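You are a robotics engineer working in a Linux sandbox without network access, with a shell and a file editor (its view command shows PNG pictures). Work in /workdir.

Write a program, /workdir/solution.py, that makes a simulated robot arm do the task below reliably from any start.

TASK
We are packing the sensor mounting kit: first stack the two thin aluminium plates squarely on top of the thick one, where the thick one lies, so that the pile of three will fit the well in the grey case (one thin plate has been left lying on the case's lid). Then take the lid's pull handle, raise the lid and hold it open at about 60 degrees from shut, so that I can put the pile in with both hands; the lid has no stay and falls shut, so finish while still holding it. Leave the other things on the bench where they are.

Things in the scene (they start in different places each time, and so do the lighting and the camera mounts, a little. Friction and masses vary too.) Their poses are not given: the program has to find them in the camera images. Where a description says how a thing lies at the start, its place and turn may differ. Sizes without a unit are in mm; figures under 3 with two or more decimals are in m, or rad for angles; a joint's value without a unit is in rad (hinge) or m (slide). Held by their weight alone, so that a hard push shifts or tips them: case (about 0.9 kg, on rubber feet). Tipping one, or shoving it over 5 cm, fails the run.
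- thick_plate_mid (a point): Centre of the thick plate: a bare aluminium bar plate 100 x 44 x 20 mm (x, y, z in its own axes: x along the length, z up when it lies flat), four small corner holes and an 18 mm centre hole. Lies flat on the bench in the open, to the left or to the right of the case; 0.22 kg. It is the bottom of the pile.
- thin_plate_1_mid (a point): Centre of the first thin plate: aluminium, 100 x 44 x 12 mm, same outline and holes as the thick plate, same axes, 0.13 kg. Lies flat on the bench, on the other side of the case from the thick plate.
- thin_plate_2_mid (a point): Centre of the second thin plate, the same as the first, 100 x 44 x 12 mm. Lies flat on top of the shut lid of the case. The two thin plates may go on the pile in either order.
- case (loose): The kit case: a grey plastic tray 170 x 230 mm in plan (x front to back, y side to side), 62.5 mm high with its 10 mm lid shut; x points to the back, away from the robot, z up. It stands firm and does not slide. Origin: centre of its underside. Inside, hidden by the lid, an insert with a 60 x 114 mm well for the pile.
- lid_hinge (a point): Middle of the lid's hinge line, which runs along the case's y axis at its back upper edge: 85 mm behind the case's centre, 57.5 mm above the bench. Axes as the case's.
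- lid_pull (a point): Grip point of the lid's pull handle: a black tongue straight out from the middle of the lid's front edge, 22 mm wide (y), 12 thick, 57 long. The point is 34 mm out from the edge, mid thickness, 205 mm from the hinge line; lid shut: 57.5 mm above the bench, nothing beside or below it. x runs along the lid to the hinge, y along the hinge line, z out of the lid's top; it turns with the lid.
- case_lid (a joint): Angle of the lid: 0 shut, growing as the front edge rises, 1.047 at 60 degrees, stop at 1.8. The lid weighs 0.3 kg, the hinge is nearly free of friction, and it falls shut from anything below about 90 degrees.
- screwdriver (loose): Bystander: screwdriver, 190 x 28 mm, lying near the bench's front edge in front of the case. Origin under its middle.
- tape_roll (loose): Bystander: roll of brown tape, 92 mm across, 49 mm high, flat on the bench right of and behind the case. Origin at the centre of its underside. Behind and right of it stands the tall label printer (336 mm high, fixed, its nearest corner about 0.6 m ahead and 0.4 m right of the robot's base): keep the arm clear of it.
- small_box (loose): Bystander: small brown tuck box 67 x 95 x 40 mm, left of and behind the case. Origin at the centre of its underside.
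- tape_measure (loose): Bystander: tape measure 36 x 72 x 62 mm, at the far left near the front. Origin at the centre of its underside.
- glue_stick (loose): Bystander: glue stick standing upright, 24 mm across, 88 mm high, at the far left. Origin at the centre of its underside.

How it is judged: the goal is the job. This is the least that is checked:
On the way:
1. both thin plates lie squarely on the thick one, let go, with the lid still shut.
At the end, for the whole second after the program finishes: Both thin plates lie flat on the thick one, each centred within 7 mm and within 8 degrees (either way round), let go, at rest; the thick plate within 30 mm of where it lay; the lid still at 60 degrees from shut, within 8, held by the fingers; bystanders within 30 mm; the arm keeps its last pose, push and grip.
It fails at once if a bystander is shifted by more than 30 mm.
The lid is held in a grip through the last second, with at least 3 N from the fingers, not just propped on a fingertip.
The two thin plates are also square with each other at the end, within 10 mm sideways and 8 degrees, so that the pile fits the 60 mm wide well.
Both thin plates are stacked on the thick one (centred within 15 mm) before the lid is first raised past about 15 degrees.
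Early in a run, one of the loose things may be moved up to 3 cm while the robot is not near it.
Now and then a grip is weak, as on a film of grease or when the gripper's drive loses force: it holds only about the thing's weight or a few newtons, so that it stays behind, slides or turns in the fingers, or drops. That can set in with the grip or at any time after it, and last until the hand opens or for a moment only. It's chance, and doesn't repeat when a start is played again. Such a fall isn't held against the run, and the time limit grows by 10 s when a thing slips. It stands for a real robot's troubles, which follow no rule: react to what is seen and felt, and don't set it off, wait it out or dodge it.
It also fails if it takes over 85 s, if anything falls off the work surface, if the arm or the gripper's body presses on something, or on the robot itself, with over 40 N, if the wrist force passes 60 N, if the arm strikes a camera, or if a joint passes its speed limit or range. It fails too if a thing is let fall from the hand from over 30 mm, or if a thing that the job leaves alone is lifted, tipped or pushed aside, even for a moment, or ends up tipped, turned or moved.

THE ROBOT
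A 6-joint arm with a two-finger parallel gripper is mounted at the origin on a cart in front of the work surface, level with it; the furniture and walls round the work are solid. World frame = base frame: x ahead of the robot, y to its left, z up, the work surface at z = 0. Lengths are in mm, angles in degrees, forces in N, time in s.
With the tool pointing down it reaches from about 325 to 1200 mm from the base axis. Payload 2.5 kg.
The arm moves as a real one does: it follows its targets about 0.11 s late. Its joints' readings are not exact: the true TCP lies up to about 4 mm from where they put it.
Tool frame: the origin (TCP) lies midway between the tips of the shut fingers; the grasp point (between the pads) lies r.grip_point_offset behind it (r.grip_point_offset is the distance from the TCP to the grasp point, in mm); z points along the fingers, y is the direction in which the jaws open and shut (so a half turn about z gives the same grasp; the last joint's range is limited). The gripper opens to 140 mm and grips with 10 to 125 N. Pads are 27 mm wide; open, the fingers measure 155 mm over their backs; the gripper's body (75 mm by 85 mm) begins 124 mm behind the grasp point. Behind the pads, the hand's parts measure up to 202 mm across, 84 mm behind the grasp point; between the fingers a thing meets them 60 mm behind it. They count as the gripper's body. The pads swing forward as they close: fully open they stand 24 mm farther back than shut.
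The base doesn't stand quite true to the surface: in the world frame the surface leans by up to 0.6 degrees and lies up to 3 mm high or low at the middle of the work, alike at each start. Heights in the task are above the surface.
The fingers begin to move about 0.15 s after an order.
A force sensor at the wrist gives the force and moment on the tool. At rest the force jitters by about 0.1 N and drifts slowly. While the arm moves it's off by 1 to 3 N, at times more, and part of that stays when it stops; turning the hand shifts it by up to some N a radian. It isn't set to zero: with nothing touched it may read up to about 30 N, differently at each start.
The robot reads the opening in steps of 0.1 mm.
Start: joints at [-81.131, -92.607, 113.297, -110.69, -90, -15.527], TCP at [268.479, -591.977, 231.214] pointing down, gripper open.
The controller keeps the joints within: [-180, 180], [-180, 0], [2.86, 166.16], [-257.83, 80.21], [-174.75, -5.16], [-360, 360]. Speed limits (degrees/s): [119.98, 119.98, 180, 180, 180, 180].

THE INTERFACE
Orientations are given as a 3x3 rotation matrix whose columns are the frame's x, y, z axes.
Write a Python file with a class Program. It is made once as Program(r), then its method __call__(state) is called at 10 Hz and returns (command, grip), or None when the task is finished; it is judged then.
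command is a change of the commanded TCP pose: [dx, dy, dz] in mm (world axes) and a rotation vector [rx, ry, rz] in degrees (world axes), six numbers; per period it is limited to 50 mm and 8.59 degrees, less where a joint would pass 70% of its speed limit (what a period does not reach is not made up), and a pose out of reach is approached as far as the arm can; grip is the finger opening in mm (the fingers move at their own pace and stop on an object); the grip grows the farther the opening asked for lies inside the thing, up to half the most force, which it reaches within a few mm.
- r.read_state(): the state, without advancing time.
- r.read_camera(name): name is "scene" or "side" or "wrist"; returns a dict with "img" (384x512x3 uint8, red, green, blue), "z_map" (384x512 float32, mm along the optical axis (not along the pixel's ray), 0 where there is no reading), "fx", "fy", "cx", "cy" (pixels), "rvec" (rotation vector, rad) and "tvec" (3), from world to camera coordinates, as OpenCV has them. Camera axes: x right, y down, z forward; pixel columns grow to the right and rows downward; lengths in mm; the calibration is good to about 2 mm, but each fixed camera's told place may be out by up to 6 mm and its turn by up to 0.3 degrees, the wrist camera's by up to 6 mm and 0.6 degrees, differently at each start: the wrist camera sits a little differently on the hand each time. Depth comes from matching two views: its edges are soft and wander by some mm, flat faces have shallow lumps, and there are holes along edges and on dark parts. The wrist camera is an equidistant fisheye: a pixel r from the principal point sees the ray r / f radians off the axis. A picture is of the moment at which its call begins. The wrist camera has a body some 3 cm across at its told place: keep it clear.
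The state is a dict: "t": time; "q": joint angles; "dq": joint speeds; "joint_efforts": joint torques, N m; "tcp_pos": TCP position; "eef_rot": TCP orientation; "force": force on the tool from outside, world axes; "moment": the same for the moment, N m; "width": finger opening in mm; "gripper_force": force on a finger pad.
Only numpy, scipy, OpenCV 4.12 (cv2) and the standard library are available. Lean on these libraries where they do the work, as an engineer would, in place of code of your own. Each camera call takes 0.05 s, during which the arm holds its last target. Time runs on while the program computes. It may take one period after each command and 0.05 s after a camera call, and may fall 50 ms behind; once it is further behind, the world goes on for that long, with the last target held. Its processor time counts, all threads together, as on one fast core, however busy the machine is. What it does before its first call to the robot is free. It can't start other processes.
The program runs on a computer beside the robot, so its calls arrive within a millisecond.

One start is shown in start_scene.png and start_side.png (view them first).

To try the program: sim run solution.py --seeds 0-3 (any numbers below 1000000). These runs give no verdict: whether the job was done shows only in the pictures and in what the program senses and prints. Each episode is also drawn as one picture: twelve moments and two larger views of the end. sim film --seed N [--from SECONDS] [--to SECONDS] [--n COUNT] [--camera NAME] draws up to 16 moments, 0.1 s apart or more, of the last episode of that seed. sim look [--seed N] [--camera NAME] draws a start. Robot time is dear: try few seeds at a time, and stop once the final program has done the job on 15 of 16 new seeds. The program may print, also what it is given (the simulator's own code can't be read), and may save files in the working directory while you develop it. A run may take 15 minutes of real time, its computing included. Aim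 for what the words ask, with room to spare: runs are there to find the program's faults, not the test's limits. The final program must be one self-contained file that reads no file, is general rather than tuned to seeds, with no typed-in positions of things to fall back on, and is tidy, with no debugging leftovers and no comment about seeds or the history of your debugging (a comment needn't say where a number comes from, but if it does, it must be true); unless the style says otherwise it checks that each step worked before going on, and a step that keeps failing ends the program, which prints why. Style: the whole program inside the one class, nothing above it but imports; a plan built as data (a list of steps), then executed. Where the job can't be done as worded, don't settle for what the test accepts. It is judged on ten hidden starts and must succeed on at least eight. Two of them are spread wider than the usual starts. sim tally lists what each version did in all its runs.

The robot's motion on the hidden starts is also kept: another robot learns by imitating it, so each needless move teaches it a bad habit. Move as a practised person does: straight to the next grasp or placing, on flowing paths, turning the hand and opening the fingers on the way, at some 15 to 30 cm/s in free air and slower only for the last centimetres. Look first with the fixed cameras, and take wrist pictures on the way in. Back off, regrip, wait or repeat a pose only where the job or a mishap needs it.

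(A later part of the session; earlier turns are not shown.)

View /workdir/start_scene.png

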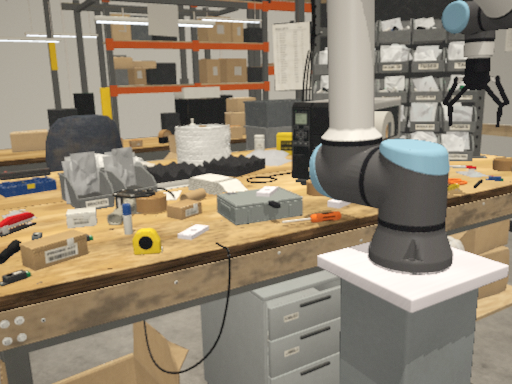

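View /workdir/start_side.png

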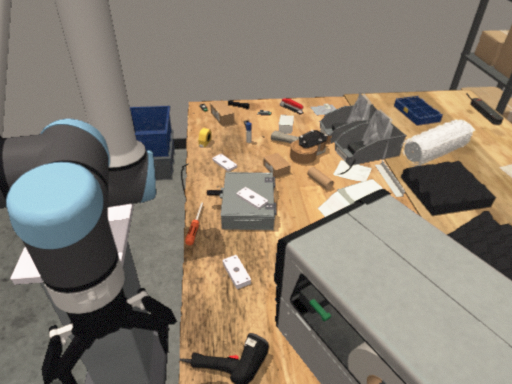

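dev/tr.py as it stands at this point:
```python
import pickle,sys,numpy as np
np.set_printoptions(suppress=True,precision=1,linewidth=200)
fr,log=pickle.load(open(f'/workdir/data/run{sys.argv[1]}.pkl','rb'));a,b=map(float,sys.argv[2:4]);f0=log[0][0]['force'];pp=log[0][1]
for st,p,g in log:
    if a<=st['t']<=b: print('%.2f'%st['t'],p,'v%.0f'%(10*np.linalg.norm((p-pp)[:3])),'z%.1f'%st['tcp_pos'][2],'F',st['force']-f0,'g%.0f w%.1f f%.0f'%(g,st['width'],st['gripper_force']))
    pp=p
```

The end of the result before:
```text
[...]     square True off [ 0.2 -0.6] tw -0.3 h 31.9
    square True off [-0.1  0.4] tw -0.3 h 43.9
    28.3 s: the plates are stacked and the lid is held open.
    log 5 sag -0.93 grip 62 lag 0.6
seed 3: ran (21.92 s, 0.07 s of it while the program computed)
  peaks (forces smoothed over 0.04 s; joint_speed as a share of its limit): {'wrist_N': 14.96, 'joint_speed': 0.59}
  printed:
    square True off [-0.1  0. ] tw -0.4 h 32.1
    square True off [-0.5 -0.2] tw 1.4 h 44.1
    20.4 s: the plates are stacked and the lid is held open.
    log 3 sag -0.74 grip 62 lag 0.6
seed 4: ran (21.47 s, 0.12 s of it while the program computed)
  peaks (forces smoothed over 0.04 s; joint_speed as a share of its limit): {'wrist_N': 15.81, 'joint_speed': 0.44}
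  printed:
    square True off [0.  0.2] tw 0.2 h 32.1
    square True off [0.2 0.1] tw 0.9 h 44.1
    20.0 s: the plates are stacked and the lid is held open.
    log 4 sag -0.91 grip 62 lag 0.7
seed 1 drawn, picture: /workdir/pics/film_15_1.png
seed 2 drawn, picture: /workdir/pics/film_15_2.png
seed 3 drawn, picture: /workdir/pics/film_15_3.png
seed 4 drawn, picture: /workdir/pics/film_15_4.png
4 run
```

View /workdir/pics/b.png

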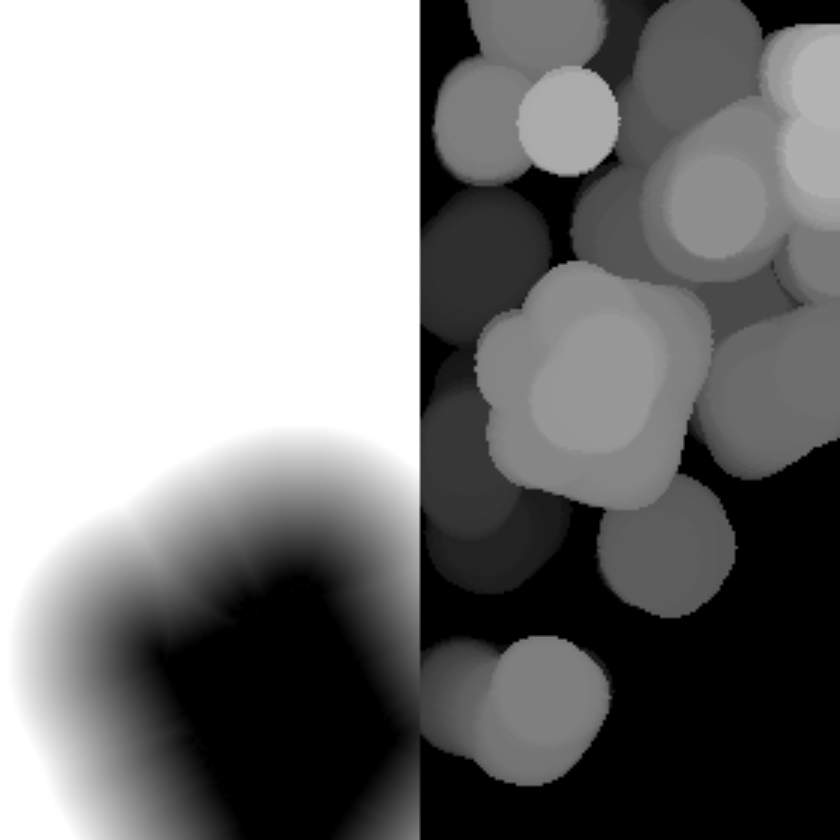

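```bash
cd /workdir; cat data/run5.txt | head -70; python3 dev/tr.py 5 5 12; python3 dev/tr.py 2 16.3 20
```

View /workdir/pics/film_15_2.png

```text
0.00 == survey the bench
0.00 err [-2.5  1.4  0.1] case [607.5  57.5  69.4] y-8.0 h62.5 thick [397.7 229.2  25.9] y-2.6 h20.0 loose ['[ 492.7 -322.1   15.1] y-3.1 h12.0', '[593.7  80.8  81.6] y-16.2 h74.5']
0.00    done pose [ 268.5 -592.   231.2  -65.6    0.     0. ] w 140.0 f 0
0.00 == pick up the first thin plate
1.77   #3 @[ 399. -435.   83.]: [] case None
2.12   #4 @[ 448. -377.   77.]: [] case None
2.38   #5 @[ 480. -338.   63.]: ['[ 505.3 -312.5   14.8] y-3.3 h11.9'] case None
3.52    done pose [ 505.3 -312.5    4.8 -183.3    0.     0. ] w 40.3 f 63
3.52 == stack the first thin plate
5.22   #6 @[440.  20. 105.]: ['[399.1 234.9  27.7] y-6.1 h19.9', '[439.8  20.1 114.3] y-2.7 h109.4'] case None
5.22    held [-0.1  0.6 -9.1] n [0. 0.]
5.47   #7 @[429.  78. 105.]: ['[398.8 235.4  27.4] y-5.7 h19.9', '[429.5  78.6 113.7] y-4.3 h108.4'] case None
5.47    held [ 0.1  0.8 -9.1] n [0. 0.]
5.72   #8 @[419. 135. 101.]: ['[398.3 235.8  27. ] y-6.5 h19.9', '[419.3 135.8 110.5] y-5.4 h104.8'] case None
5.72    held [-0.2  0.7 -9.1] n [0. 0.]
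6.08   #9 @[403. 212.  82.]: ['[367.6 211.1  26.2] y84.0 h19.8', '[403.4 212.8  90.7] y-6.1 h84.4'] case None
6.08    held [ 0.   0.6 -9.1] n [0. 0.]
10.22   #10 @[368. 211.  48.]: ['[367.4 211.   57.1] y83.7 h50.9'] case None
10.22    held [-0.1  0.5 -9.1] n [0. 0.]
10.78    done pose [367.6 211.   30.3 -96.    0.    0. ] w 50.2 f 0
10.78 == pick up the second thin plate
11.07   #11 @[369. 210.  53.]: ['[364.9 192.4  30.9] y84.1 h24.8 TILT16'] case None
11.07 square False off [ -2.7 -18.6] tw -0.2 h 24.8
11.32 == pick up the first thin plate
11.62   #12 @[376. 206.  88.]: ['[587.1  81.   77.7] y-17.2 h74.6', '[364.5 191.7  31. ] y83.2 h24.7 TILT16', '[354.9 242.4  27. ] y-6.8 h20.0'] case [604.7  55.8  65.1] y-7.4 h62.5
11.62 square False off [  9.6 -50.7] tw 90.0 h 24.7
11.97   #13 @[373. 203.  73.]: ['[364.7 191.7  31.1] y83.8 h24.6 TILT16', '[354.8 241.1  27.3] y-4.3 h20.2'] case None
13.03    done pose [364.9 194.4  21.5 -96.1  15.8  -1.1] w 40.5 f 61
13.03 == stack the first thin plate
14.22   #14 @[359. 222.  66.]: ['[393.2 236.4  26.1] y-6.1 h19.8', '[358.4 220.9  75.2] y-28.7 h68.7 TILT4'] case None
14.22    held [ 0.2  0.9 -9.6] n [0. 0.]
15.18   #15 @[393. 236.  48.]: ['[393.  234.8  57.3] y-6.0 h50.9'] case None
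15.18    held [ 0.1  0.8 -9.6] n [0. 0.]
15.72    done pose [393.  236.4  30.   -6.1   0.    0. ] w 50.3 f 0
15.72 == pick up the second thin plate
16.02   #16 @[394. 236.  53.]: ['[393.3 235.8  38.4] y-5.7 h31.9'] case None
16.02 square True off [ 0.2 -0.6] tw -0.3 h 31.9
16.48   #17 @[450. 191. 111.]: ['[587.8  78.7  79.1] y-16.6 h74.6', '[393.7 235.2  38.4] y-5.6 h31.8'] case [605.9  54.5  66.9] y-7.5 h62.6
16.82   #18 @[516. 137. 115.]: ['[588.4  78.8  79.3] y-16.4 h74.6', '[394.9 234.9  38.5] y-6.4 h31.7'] case [606.9  53.7  67.2] y-7.5 h62.8
17.07   #19 @[559. 102. 112.]: ['[589.   78.4  79.4] y-16.3 h74.6'] case [607.7  54.4  67.3] y-7.6 h62.7
18.12    done pose [589.   78.4  69.4 -16.3   0.    0. ] w 40.5 f 61
18.12 == stack the second thin plate
18.82   #20 @[553. 108. 113.]: ['[552.3 107.1 122.2] y-35.5 h117.0'] case [607.1  55.1  67.3] y-7.6 h62.8
18.82    held [ 0.3  0.7 -9.3] n [0. 0.]
19.68   #21 @[497. 153. 116.]: ['[496.1 152.4 125.4] y79.0 h119.7', '[395.  237.4  39.4] y-6.0 h31.9'] case [607.8  57.4  66.4] y-7.9 h62.7
19.68    held [ 0.5  0.9 -9.3] n [0. 0.]
20.43   #22 @[452. 192. 113.]: ['[397.7 237.5  39. ] y-6.1 h31.9', '[451.2 192.6 122.7] y21.0 h116.5'] case [608.1  59.1  66.1] y-7.3 h62.7
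20.43    held [ 0.6  0.7 -9.3] n [0. 0.]
20.88   #23 @[410. 228.  91.]: ['[410.  229.1 100.3] y-5.6 h94.0'] case None
20.88    held [ 0.3  0.7 -9.3] n [0. 0.]
21.12   #24 @[399. 237.  66.]: ['[398.3 238.1  75.8] y-5.5 h69.3'] case None
21.12    held [ 0.4  0.7 -9.3] n [0. 0.]
21.77    done pose [ 398.   238.1   42.3 -186.4    0.     0. ] w 50.2 f 0
21.77 == take the lid's pull
22.18   #25 @[400. 235.  77.]: ['[397.5 238.6  50.5] y-6.1 h43.9'] case None
22.18 square True off [-0.1  0.4] tw -0.3 h 43.9
23.43   #26 @[437. 169. 113.]: [] case [605.6  55.3  65.7] y-7.6 h62.7
24.38   #27 @[470. 109. 111.]: [] case [606.3  54.2  66.1] y-7.8 h62.7
24.73   #28 @[491.  73.  96.]: [] case [606.4  53.5  65.9] y-7.8 h62.8
25.68    done pose [492.4  69.2  42.7  -7.8  -2.  -14.9] w 19.5 f 63
25.68 == raise the lid and hold it
27.98 sag -0.94
28.32 sag -0.93
28.32    done pose [573.9  58.  227.6  -7.8   6.1  44.6] w 19.5 f 62
5.03 [ 439.3   19.9  105.2 -182.8    0.     0. ] v280 z105.2 F [-0.9 -0.6 -2.6] g32 w40.3 f62
5.12 [ 433.8   47.4  105.2 -182.7    0.     0. ] v280 z105.1 F [-0.3 -1.8 -2.2] g32 w40.3 f62
5.22 [ 429.1   78.3  104.7 -184.7    0.     0. ] v313 z105.1 F [ 0.2 -0.2 -2.7] g32 w40.3 f62
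5.38 [ 424.   107.1  103.7 -185.5    0.     0. ] v293 z105.0 F [-0.6 -1.6 -2.3] g32 w40.3 f62
5.47 [ 418.6  135.4  101.6 -185.6    0.     0. ] v288 z104.6 F [-0.2 -1.1 -1.9] g32 w40.3 f62
5.62 [ 413.2  163.2   98.  -185.7    0.     0. ] v286 z103.3 F [-0.2 -1.8 -0.7] g32 w40.3 f62
5.72 [ 407.5  190.2   91.9 -186.2    0.     0. ] v283 z101.4 F [ 0.7 -1.3 -0.1] g32 w40.3 f62
5.88 [ 402.4  214.7   81.7 -186.4    0.     0. ] v270 z97.1 F [ 0.8 -4.1 -0.3] g32 w40.3 f62
5.97 [ 399.6  228.6   70.  -186.5    0.     0. ] v184 z91.2 F [-0.9  0.7 -1.2] g32 w40.3 f62
6.08 [ 398.1  231.2   64.8 -184.2    0.     0. ] v60 z81.6 F [-2.2  1.3  0.4] g32 w40.3 f62
6.22 [ 397.   232.1   61.4 -181.8    0.     0. ] v37 z69.6 F [-0.6  0.3 -1.3] g32 w40.3 f62
6.33 [ 396.1  232.1   59.3 -179.5    0.     0. ] v23 z65.1 F [-0.5  0.5 -1.7] g32 w40.3 f62
6.42 [ 395.3  231.8   58.  -177.1    0.     0. ] v16 z61.7 F [-0.3 -0.2 -1.8] g32 w40.3 f62
6.53 [ 394.4  231.4   57.2 -174.8    0.     0. ] v12 z59.4 F [ 0.3 -0.8 -1.9] g32 w40.3 f62
6.62 [ 393.6  230.8   56.7 -172.4    0.     0. ] v11 z58.0 F [-0.8 -0.8 -1.5] g32 w40.3 f62
6.72 [ 392.8  230.3   56.4 -170.1    0.     0. ] v10 z57.2 F [ 0.3  0.6 -1.9] g32 w40.3 f62
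6.83 [ 392.   229.6   56.2 -167.7    0.     0. ] v10 z56.7 F [ 0.6 -0.  -1. ] g32 w40.3 f62
6.92 [ 391.2  229.    56.1 -165.4    0.     0. ] v10 z56.3 F [-0.  -0.3 -0.4] g32 w40.3 f62
7.03 [ 390.4  228.4   56.  -163.     0.     0. ] v10 z56.2 F [-0.1  0.4 -1.5] g32 w40.3 f62
7.12 [ 389.6  227.7   56.  -160.7    0.     0. ] v10 z56.0 F [ 0.5 -0.1 -1.2] g32 w40.3 f62
7.22 [ 388.8  227.1   55.9 -158.3    0.     0. ] v10 z55.9 F [-0.3 -0.1 -1.3] g32 w40.3 f62
7.33 [ 388.   226.5   55.9 -156.     0.     0. ] v10 z55.9 F [-0.9 -0.2 -1.5] g32 w40.3 f62
7.42 [ 387.2  225.8   55.9 -153.6    0.     0. ] v10 z55.8 F [-0.5 -1.1 -1.6] g32 w40.3 f62
7.53 [ 386.4  225.2   55.9 -151.3    0.     0. ] v10 z55.8 F [ 0.4  0.  -0.8] g32 w40.3 f62
7.62 [ 385.7  224.5   55.8 -148.9    0.     0. ] v10 z55.8 F [-0.  -0.5 -1.1] g32 w40.3 f62
7.72 [ 384.9  223.9   55.8 -146.5    0.     0. ] v10 z55.8 F [-0.3 -0.7 -2.3] g32 w40.3 f62
7.83 [ 384.1  223.3   55.8 -144.2    0.     0. ] v10 z55.7 F [-0.9 -0.8 -1. ] g32 w40.3 f62
7.92 [ 383.3  222.6   55.8 -141.8    0.     0. ] v10 z55.7 F [-0.6 -0.4 -1. ] g32 w40.3 f62
8.03 [ 382.5  222.    55.8 -139.5    0.     0. ] v10 z55.7 F [-0.3 -0.2 -1. ] g32 w40.3 f62
8.12 [ 381.7  221.3   55.7 -137.1    0.     0. ] v10 z55.7 F [ 0.1  0.1 -0.5] g32 w40.3 f62
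8.22 [ 380.9  220.7   55.7 -134.8    0.     0. ] v10 z55.7 F [-0.5 -0.5 -1.2] g32 w40.3 f62
8.32 [ 380.1  220.    55.7 -132.4    0.     0. ] v10 z55.6 F [-0.2 -0.1 -1.4] g32 w40.3 f62
8.43 [ 379.3  219.4   55.7 -130.1    0.     0. ] v10 z55.6 F [ 0.5 -0.8 -1.5] g32 w40.3 f62
8.53 [ 378.5  218.7   55.7 -127.7    0.     0. ] v10 z55.6 F [ 0.5 -0.5 -1.4] g32 w40.3 f62
8.62 [ 377.7  218.1   55.6 -125.4    0.     0. ] v10 z55.6 F [-0.  -0.4 -1.9] g32 w40.3 f62
8.72 [ 376.9  217.5   55.6 -123.     0.     0. ] v10 z55.6 F [ 1.  -0.4 -2.5] g32 w40.3 f62
8.82 [ 376.1  216.8   55.6 -120.7    0.     0. ] v10 z55.5 F [-0.3 -0.7 -1.4] g32 w40.3 f62
8.93 [ 375.3  216.2   55.6 -118.3    0.     0. ] v10 z55.5 F [-0.2  0.  -1.7] g32 w40.3 f62
9.03 [ 374.5  215.5   55.6 -116.     0.     0. ] v10 z55.5 F [-0.6 -0.7 -1.6] g32 w40.3 f62
9.12 [ 373.8  214.9   55.6 -113.6    0.     0. ] v10 z55.5 F [ 0.3 -0.8 -1.5] g32 w40.3 f62
9.22 [ 373.   214.2   55.5 -111.3    0.     0. ] v10 z55.5 F [ 0.6 -0.2 -2.6] g32 w40.3 f62
9.32 [ 372.2  213.6   55.5 -108.9    0.     0. ] v10 z55.5 F [ 0.4 -0.  -1.4] g32 w40.3 f62
9.43 [ 371.4  213.    55.5 -106.5    0.     0. ] v10 z55.4 F [ 0.1  0.2 -1. ] g32 w40.3 f62
9.53 [ 370.6  212.3   55.5 -104.2    0.     0. ] v10 z55.4 F [-0.3 -0.8 -2. ] g32 w40.3 f62
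9.62 [ 369.8  211.7   55.5 -101.8    0.     0. ] v10 z55.4 F [-0.3 -0.6 -1.1] g32 w40.3 f62
9.72 [369.  211.   55.4 -99.5   0.    0. ] v10 z55.4 F [ 0.4 -0.8 -1.4] g32 w40.3 f62
9.82 [368.3 210.5  55.4 -97.4   0.    0. ] v9 z55.4 F [ 0.3 -0.8 -2. ] g32 w40.3 f62
9.93 [368.  210.2  55.4 -96.6   0.    0. ] v4 z55.3 F [-0.6 -0.9 -1.4] g32 w40.3 f62
10.03 [367.7 211.   48.  -96.2   0.    0. ] v75 z55.3 F [-0.3  0.5 -0.9] g32 w40.3 f62
10.12 [367.6 211.   40.7 -96.    0.    0. ] v73 z54.0 F [ 0.3 -0.7 -0.3] g32 w40.3 f62
10.22 [367.6 211.   35.7 -96.    0.    0. ] v50 z48.0 F [-0.2 -0.7 -1. ] g32 w40.3 f62
10.38 [367.6 211.   32.1 -96.    0.    0. ] v36 z40.1 F [-0.6 -0.5 -0.9] g32 w40.3 f62
10.47 [367.6 211.   30.3 -96.    0.    0. ] v18 z35.9 F [-0.5 -0.3 -1.8] g32 w40.3 f62
10.57 [367.6 211.   30.3 -96.    0.    0. ] v0 z32.4 F [-0.1 -0.1 -1.9] g70 w40.3 f62
10.68 [367.6 211.   30.3 -96.    0.    0. ] v0 z30.6 F [ 0.3  0.2 -1.8] g70 w40.3 f62
10.78 [367.6 211.   37.8 -96.    0.    0. ] v75 z30.2 F [0.2 0.  0.2] g70 w50.2 f0
10.88 [367.9 210.8  52.8 -95.9   0.    0. ] v150 z31.6 F [-0.5 -0.2 -0.6] g70 w69.7 f0
10.97 [372.9 207.9  74.4 -93.8   0.    0. ] v223 z38.9 F [-0.   0.4 -0.8] g70 w69.9 f0
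11.07 [375.1 206.7  84.1 -92.8   0.    0. ] v100 z53.5 F [-0.7 -0.   0.1] g70 w69.9 f0
11.22 [376.1 206.1  88.4 -92.4   0.    0. ] v45 z74.9 F [ 0.  -0.5  0.4] g70 w69.9 f0
11.32 [376.1 206.1  88.4 -92.4   0.    0. ] v0 z83.1 F [-0.8 -0.5  0.1] g70 w69.9 f0
11.43 [376.1 206.1  88.4 -92.4   0.    0. ] v0 z87.6 F [0.4 0.1 0.9] g70 w69.9 f0
11.53 [376.1 206.1  88.4 -92.4   0.    0. ] v0 z88.4 F [-0.1 -0.3 -0.2] g70 w69.9 f0
11.62 [375.1 205.   81.5 -92.9   1.8  -0.1] v71 z88.5 F [ 0.1 -0.2 -0.3] g70 w69.9 f0
11.78 [373.1 203.   72.9 -94.    6.1  -0.4] v91 z87.3 F [0.4 0.8 1.3] g70 w69.9 f0
11.88 [370.8 200.7  68.1 -94.9   9.5  -0.6] v58 z81.2 F [0.8 0.7 0.9] g70 w69.9 f0
11.97 [366.6 196.2  60.6 -95.9  14.2  -0.9] v96 z73.4 F [0.4 0.3 0.4] g70 w69.9 f0
16.32 [483.9  27.6  49.1 -17.3  -4.5 -14.3] v59 z64.0 F [0.8 1.2 0.3] g48 w47.9 f0
16.42 [483.9  27.6  44.8 -17.3  -4.5 -14.3] v43 z55.6 F [-0.2  0.7 -0.3] g48 w47.9 f0
16.52 [483.9  27.6  41.8 -17.3  -4.5 -14.3] v31 z49.5 F [-0.5  0.5 -0.2] g48 w47.9 f0
16.62 [483.9  27.6  41.1 -17.3  -4.5 -14.3] v7 z45.1 F [0.6 0.6 0.1] g48 w47.9 f0
16.72 [483.9  27.6  41.1 -17.3  -4.5 -14.3] v0 z42.2 F [-0.   0.8 -0. ] g10 w47.9 f0
16.82 [483.9  27.6  41.1 -17.3  -4.5 -14.3] v0 z41.3 F [-0.   0.6  0.1] g10 w47.9 f0
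16.92 [483.9  27.6  41.1 -17.3  -4.5 -14.3] v0 z41.1 F [0.3 0.5 0.2] g10 w38.1 f0
17.02 [483.6  27.7  42.5 -17.3  -4.4 -13.9] v14 z41.2 F [-7.8  2.1 11.3] g10 w19.6 f63
17.12 [483.3  27.8  46.5 -17.3  -4.  -12.9] v40 z41.4 F [ 0.9 -0.4 -0.9] g10 w19.6 f61
17.22 [483.   27.9  52.7 -17.3  -3.5 -11.1] v63 z43.0 F [ 2.6 -0.7 -1.8] g10 w19.6 f61
17.32 [482.9  27.9  61.1 -17.3  -2.8  -8.9] v83 z46.7 F [ 1.7 -1.2 -2. ] g10 w19.6 f61
17.42 [483.3  27.8  71.2 -17.3  -1.9  -6.1] v101 z52.7 F [-1.3 -0.9 -1.4] g10 w19.6 f61
17.52 [484.2  27.5  82.8 -17.3  -0.9  -3. ] v116 z60.7 F [-3.1  0.5 -0.5] g10 w19.6 f61
17.62 [486.1  26.9  95.4 -17.3   0.2   0.5] v128 z70.5 F [-4.7  1.3 -0. ] g10 w19.6 f61
17.72 [488.9  26.1 108.9 -17.3   1.3   4.3] v138 z82.1 F [-3.2  2.5  0.7] g10 w19.6 f62
17.82 [492.8  24.8 122.8 -17.3   2.6   8.2] v145 z94.8 F [-4.1  1.4  0.2] g10 w19.6 f62
17.92 [497.8  23.3 136.7 -17.3   3.8  12.3] v149 z108.3 F [-3.7  1.6  2.1] g10 w19.6 f62
18.02 [503.7  21.4 150.4 -17.3   5.1  16.4] v150 z122.2 F [-4.9  1.5  3.3] g10 w19.6 f62
18.12 [510.6  19.3 163.4 -17.3   6.4  20.4] v149 z136.2 F [-4.4  1.2  4.6] g10 w19.6 f62
18.22 [518.   17.  175.6 -17.3   7.6  24.4] v145 z149.9 F [-4.9  1.1  6.5] g10 w19.6 f62
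18.32 [525.9  14.5 186.7 -17.3   8.8  28.1] v138 z163.1 F [-4.7  2.3  6.2] g10 w19.6 f62
18.42 [533.8  12.  196.6 -17.3   9.9  31.6] v129 z175.4 F [-5.6 -0.4  8.2] g10 w19.6 f62
18.52 [541.3   9.7 205.2 -17.3  10.9  34.8] v117 z186.6 F [-6.6  0.1 10.3] g10 w19.6 f62
18.62 [548.2   7.5 212.3 -17.3  11.7  37.5] v102 z196.5 F [-6.1 -0.5 10.1] g10 w19.6 f62
18.72 [554.1   5.7 218.  -17.3  12.4  39.8] v84 z205.2 F [-6.2 -2.7 11.3] g10 w19.6 f62
18.82 [558.7   4.3 222.2 -17.3  13.   41.5] v64 z212.4 F [-6.2 -2.6 12.2] g10 w19.6 f62
18.92 [561.5   3.4 225.  -17.3  13.3  42.6] v41 z218.1 F [-6.  -2.5 12.9] g10 w19.6 f62
19.02 [562.3   3.1 226.3 -17.3  13.4  43. ] v15 z222.4 F [-6.1 -2.5 13.6] g10 w19.6 f62
19.12 [562.3   3.1 226.3 -17.3  13.4  43. ] v0 z225.2 F [-6.  -3.1 13.1] g10 w19.6 f62
19.22 [562.3   3.1 226.3 -17.3  13.4  43. ] v0 z226.5 F [-3.8 -3.8 10.1] g10 w19.6 f62
19.32 [562.3   3.1 226.3 -17.3  13.4  43. ] v0 z226.7 F [-3.  -4.1  8.2] g10 w19.6 f62
19.47 [562.3   3.1 226.3 -17.3  13.4  43. ] v0 z226.7 F [-2.5 -4.4  7.1] g10 w19.6 f62
19.57 [562.3   3.1 226.3 -17.3  13.4  43. ] v0 z226.7 F [-2.5 -4.4  7.1] g10 w19.6 f62
19.67 [562.3   3.1 226.3 -17.3  13.4  43. ] v0 z226.7 F [-2.5 -4.4  7. ] g10 w19.6 f62
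```

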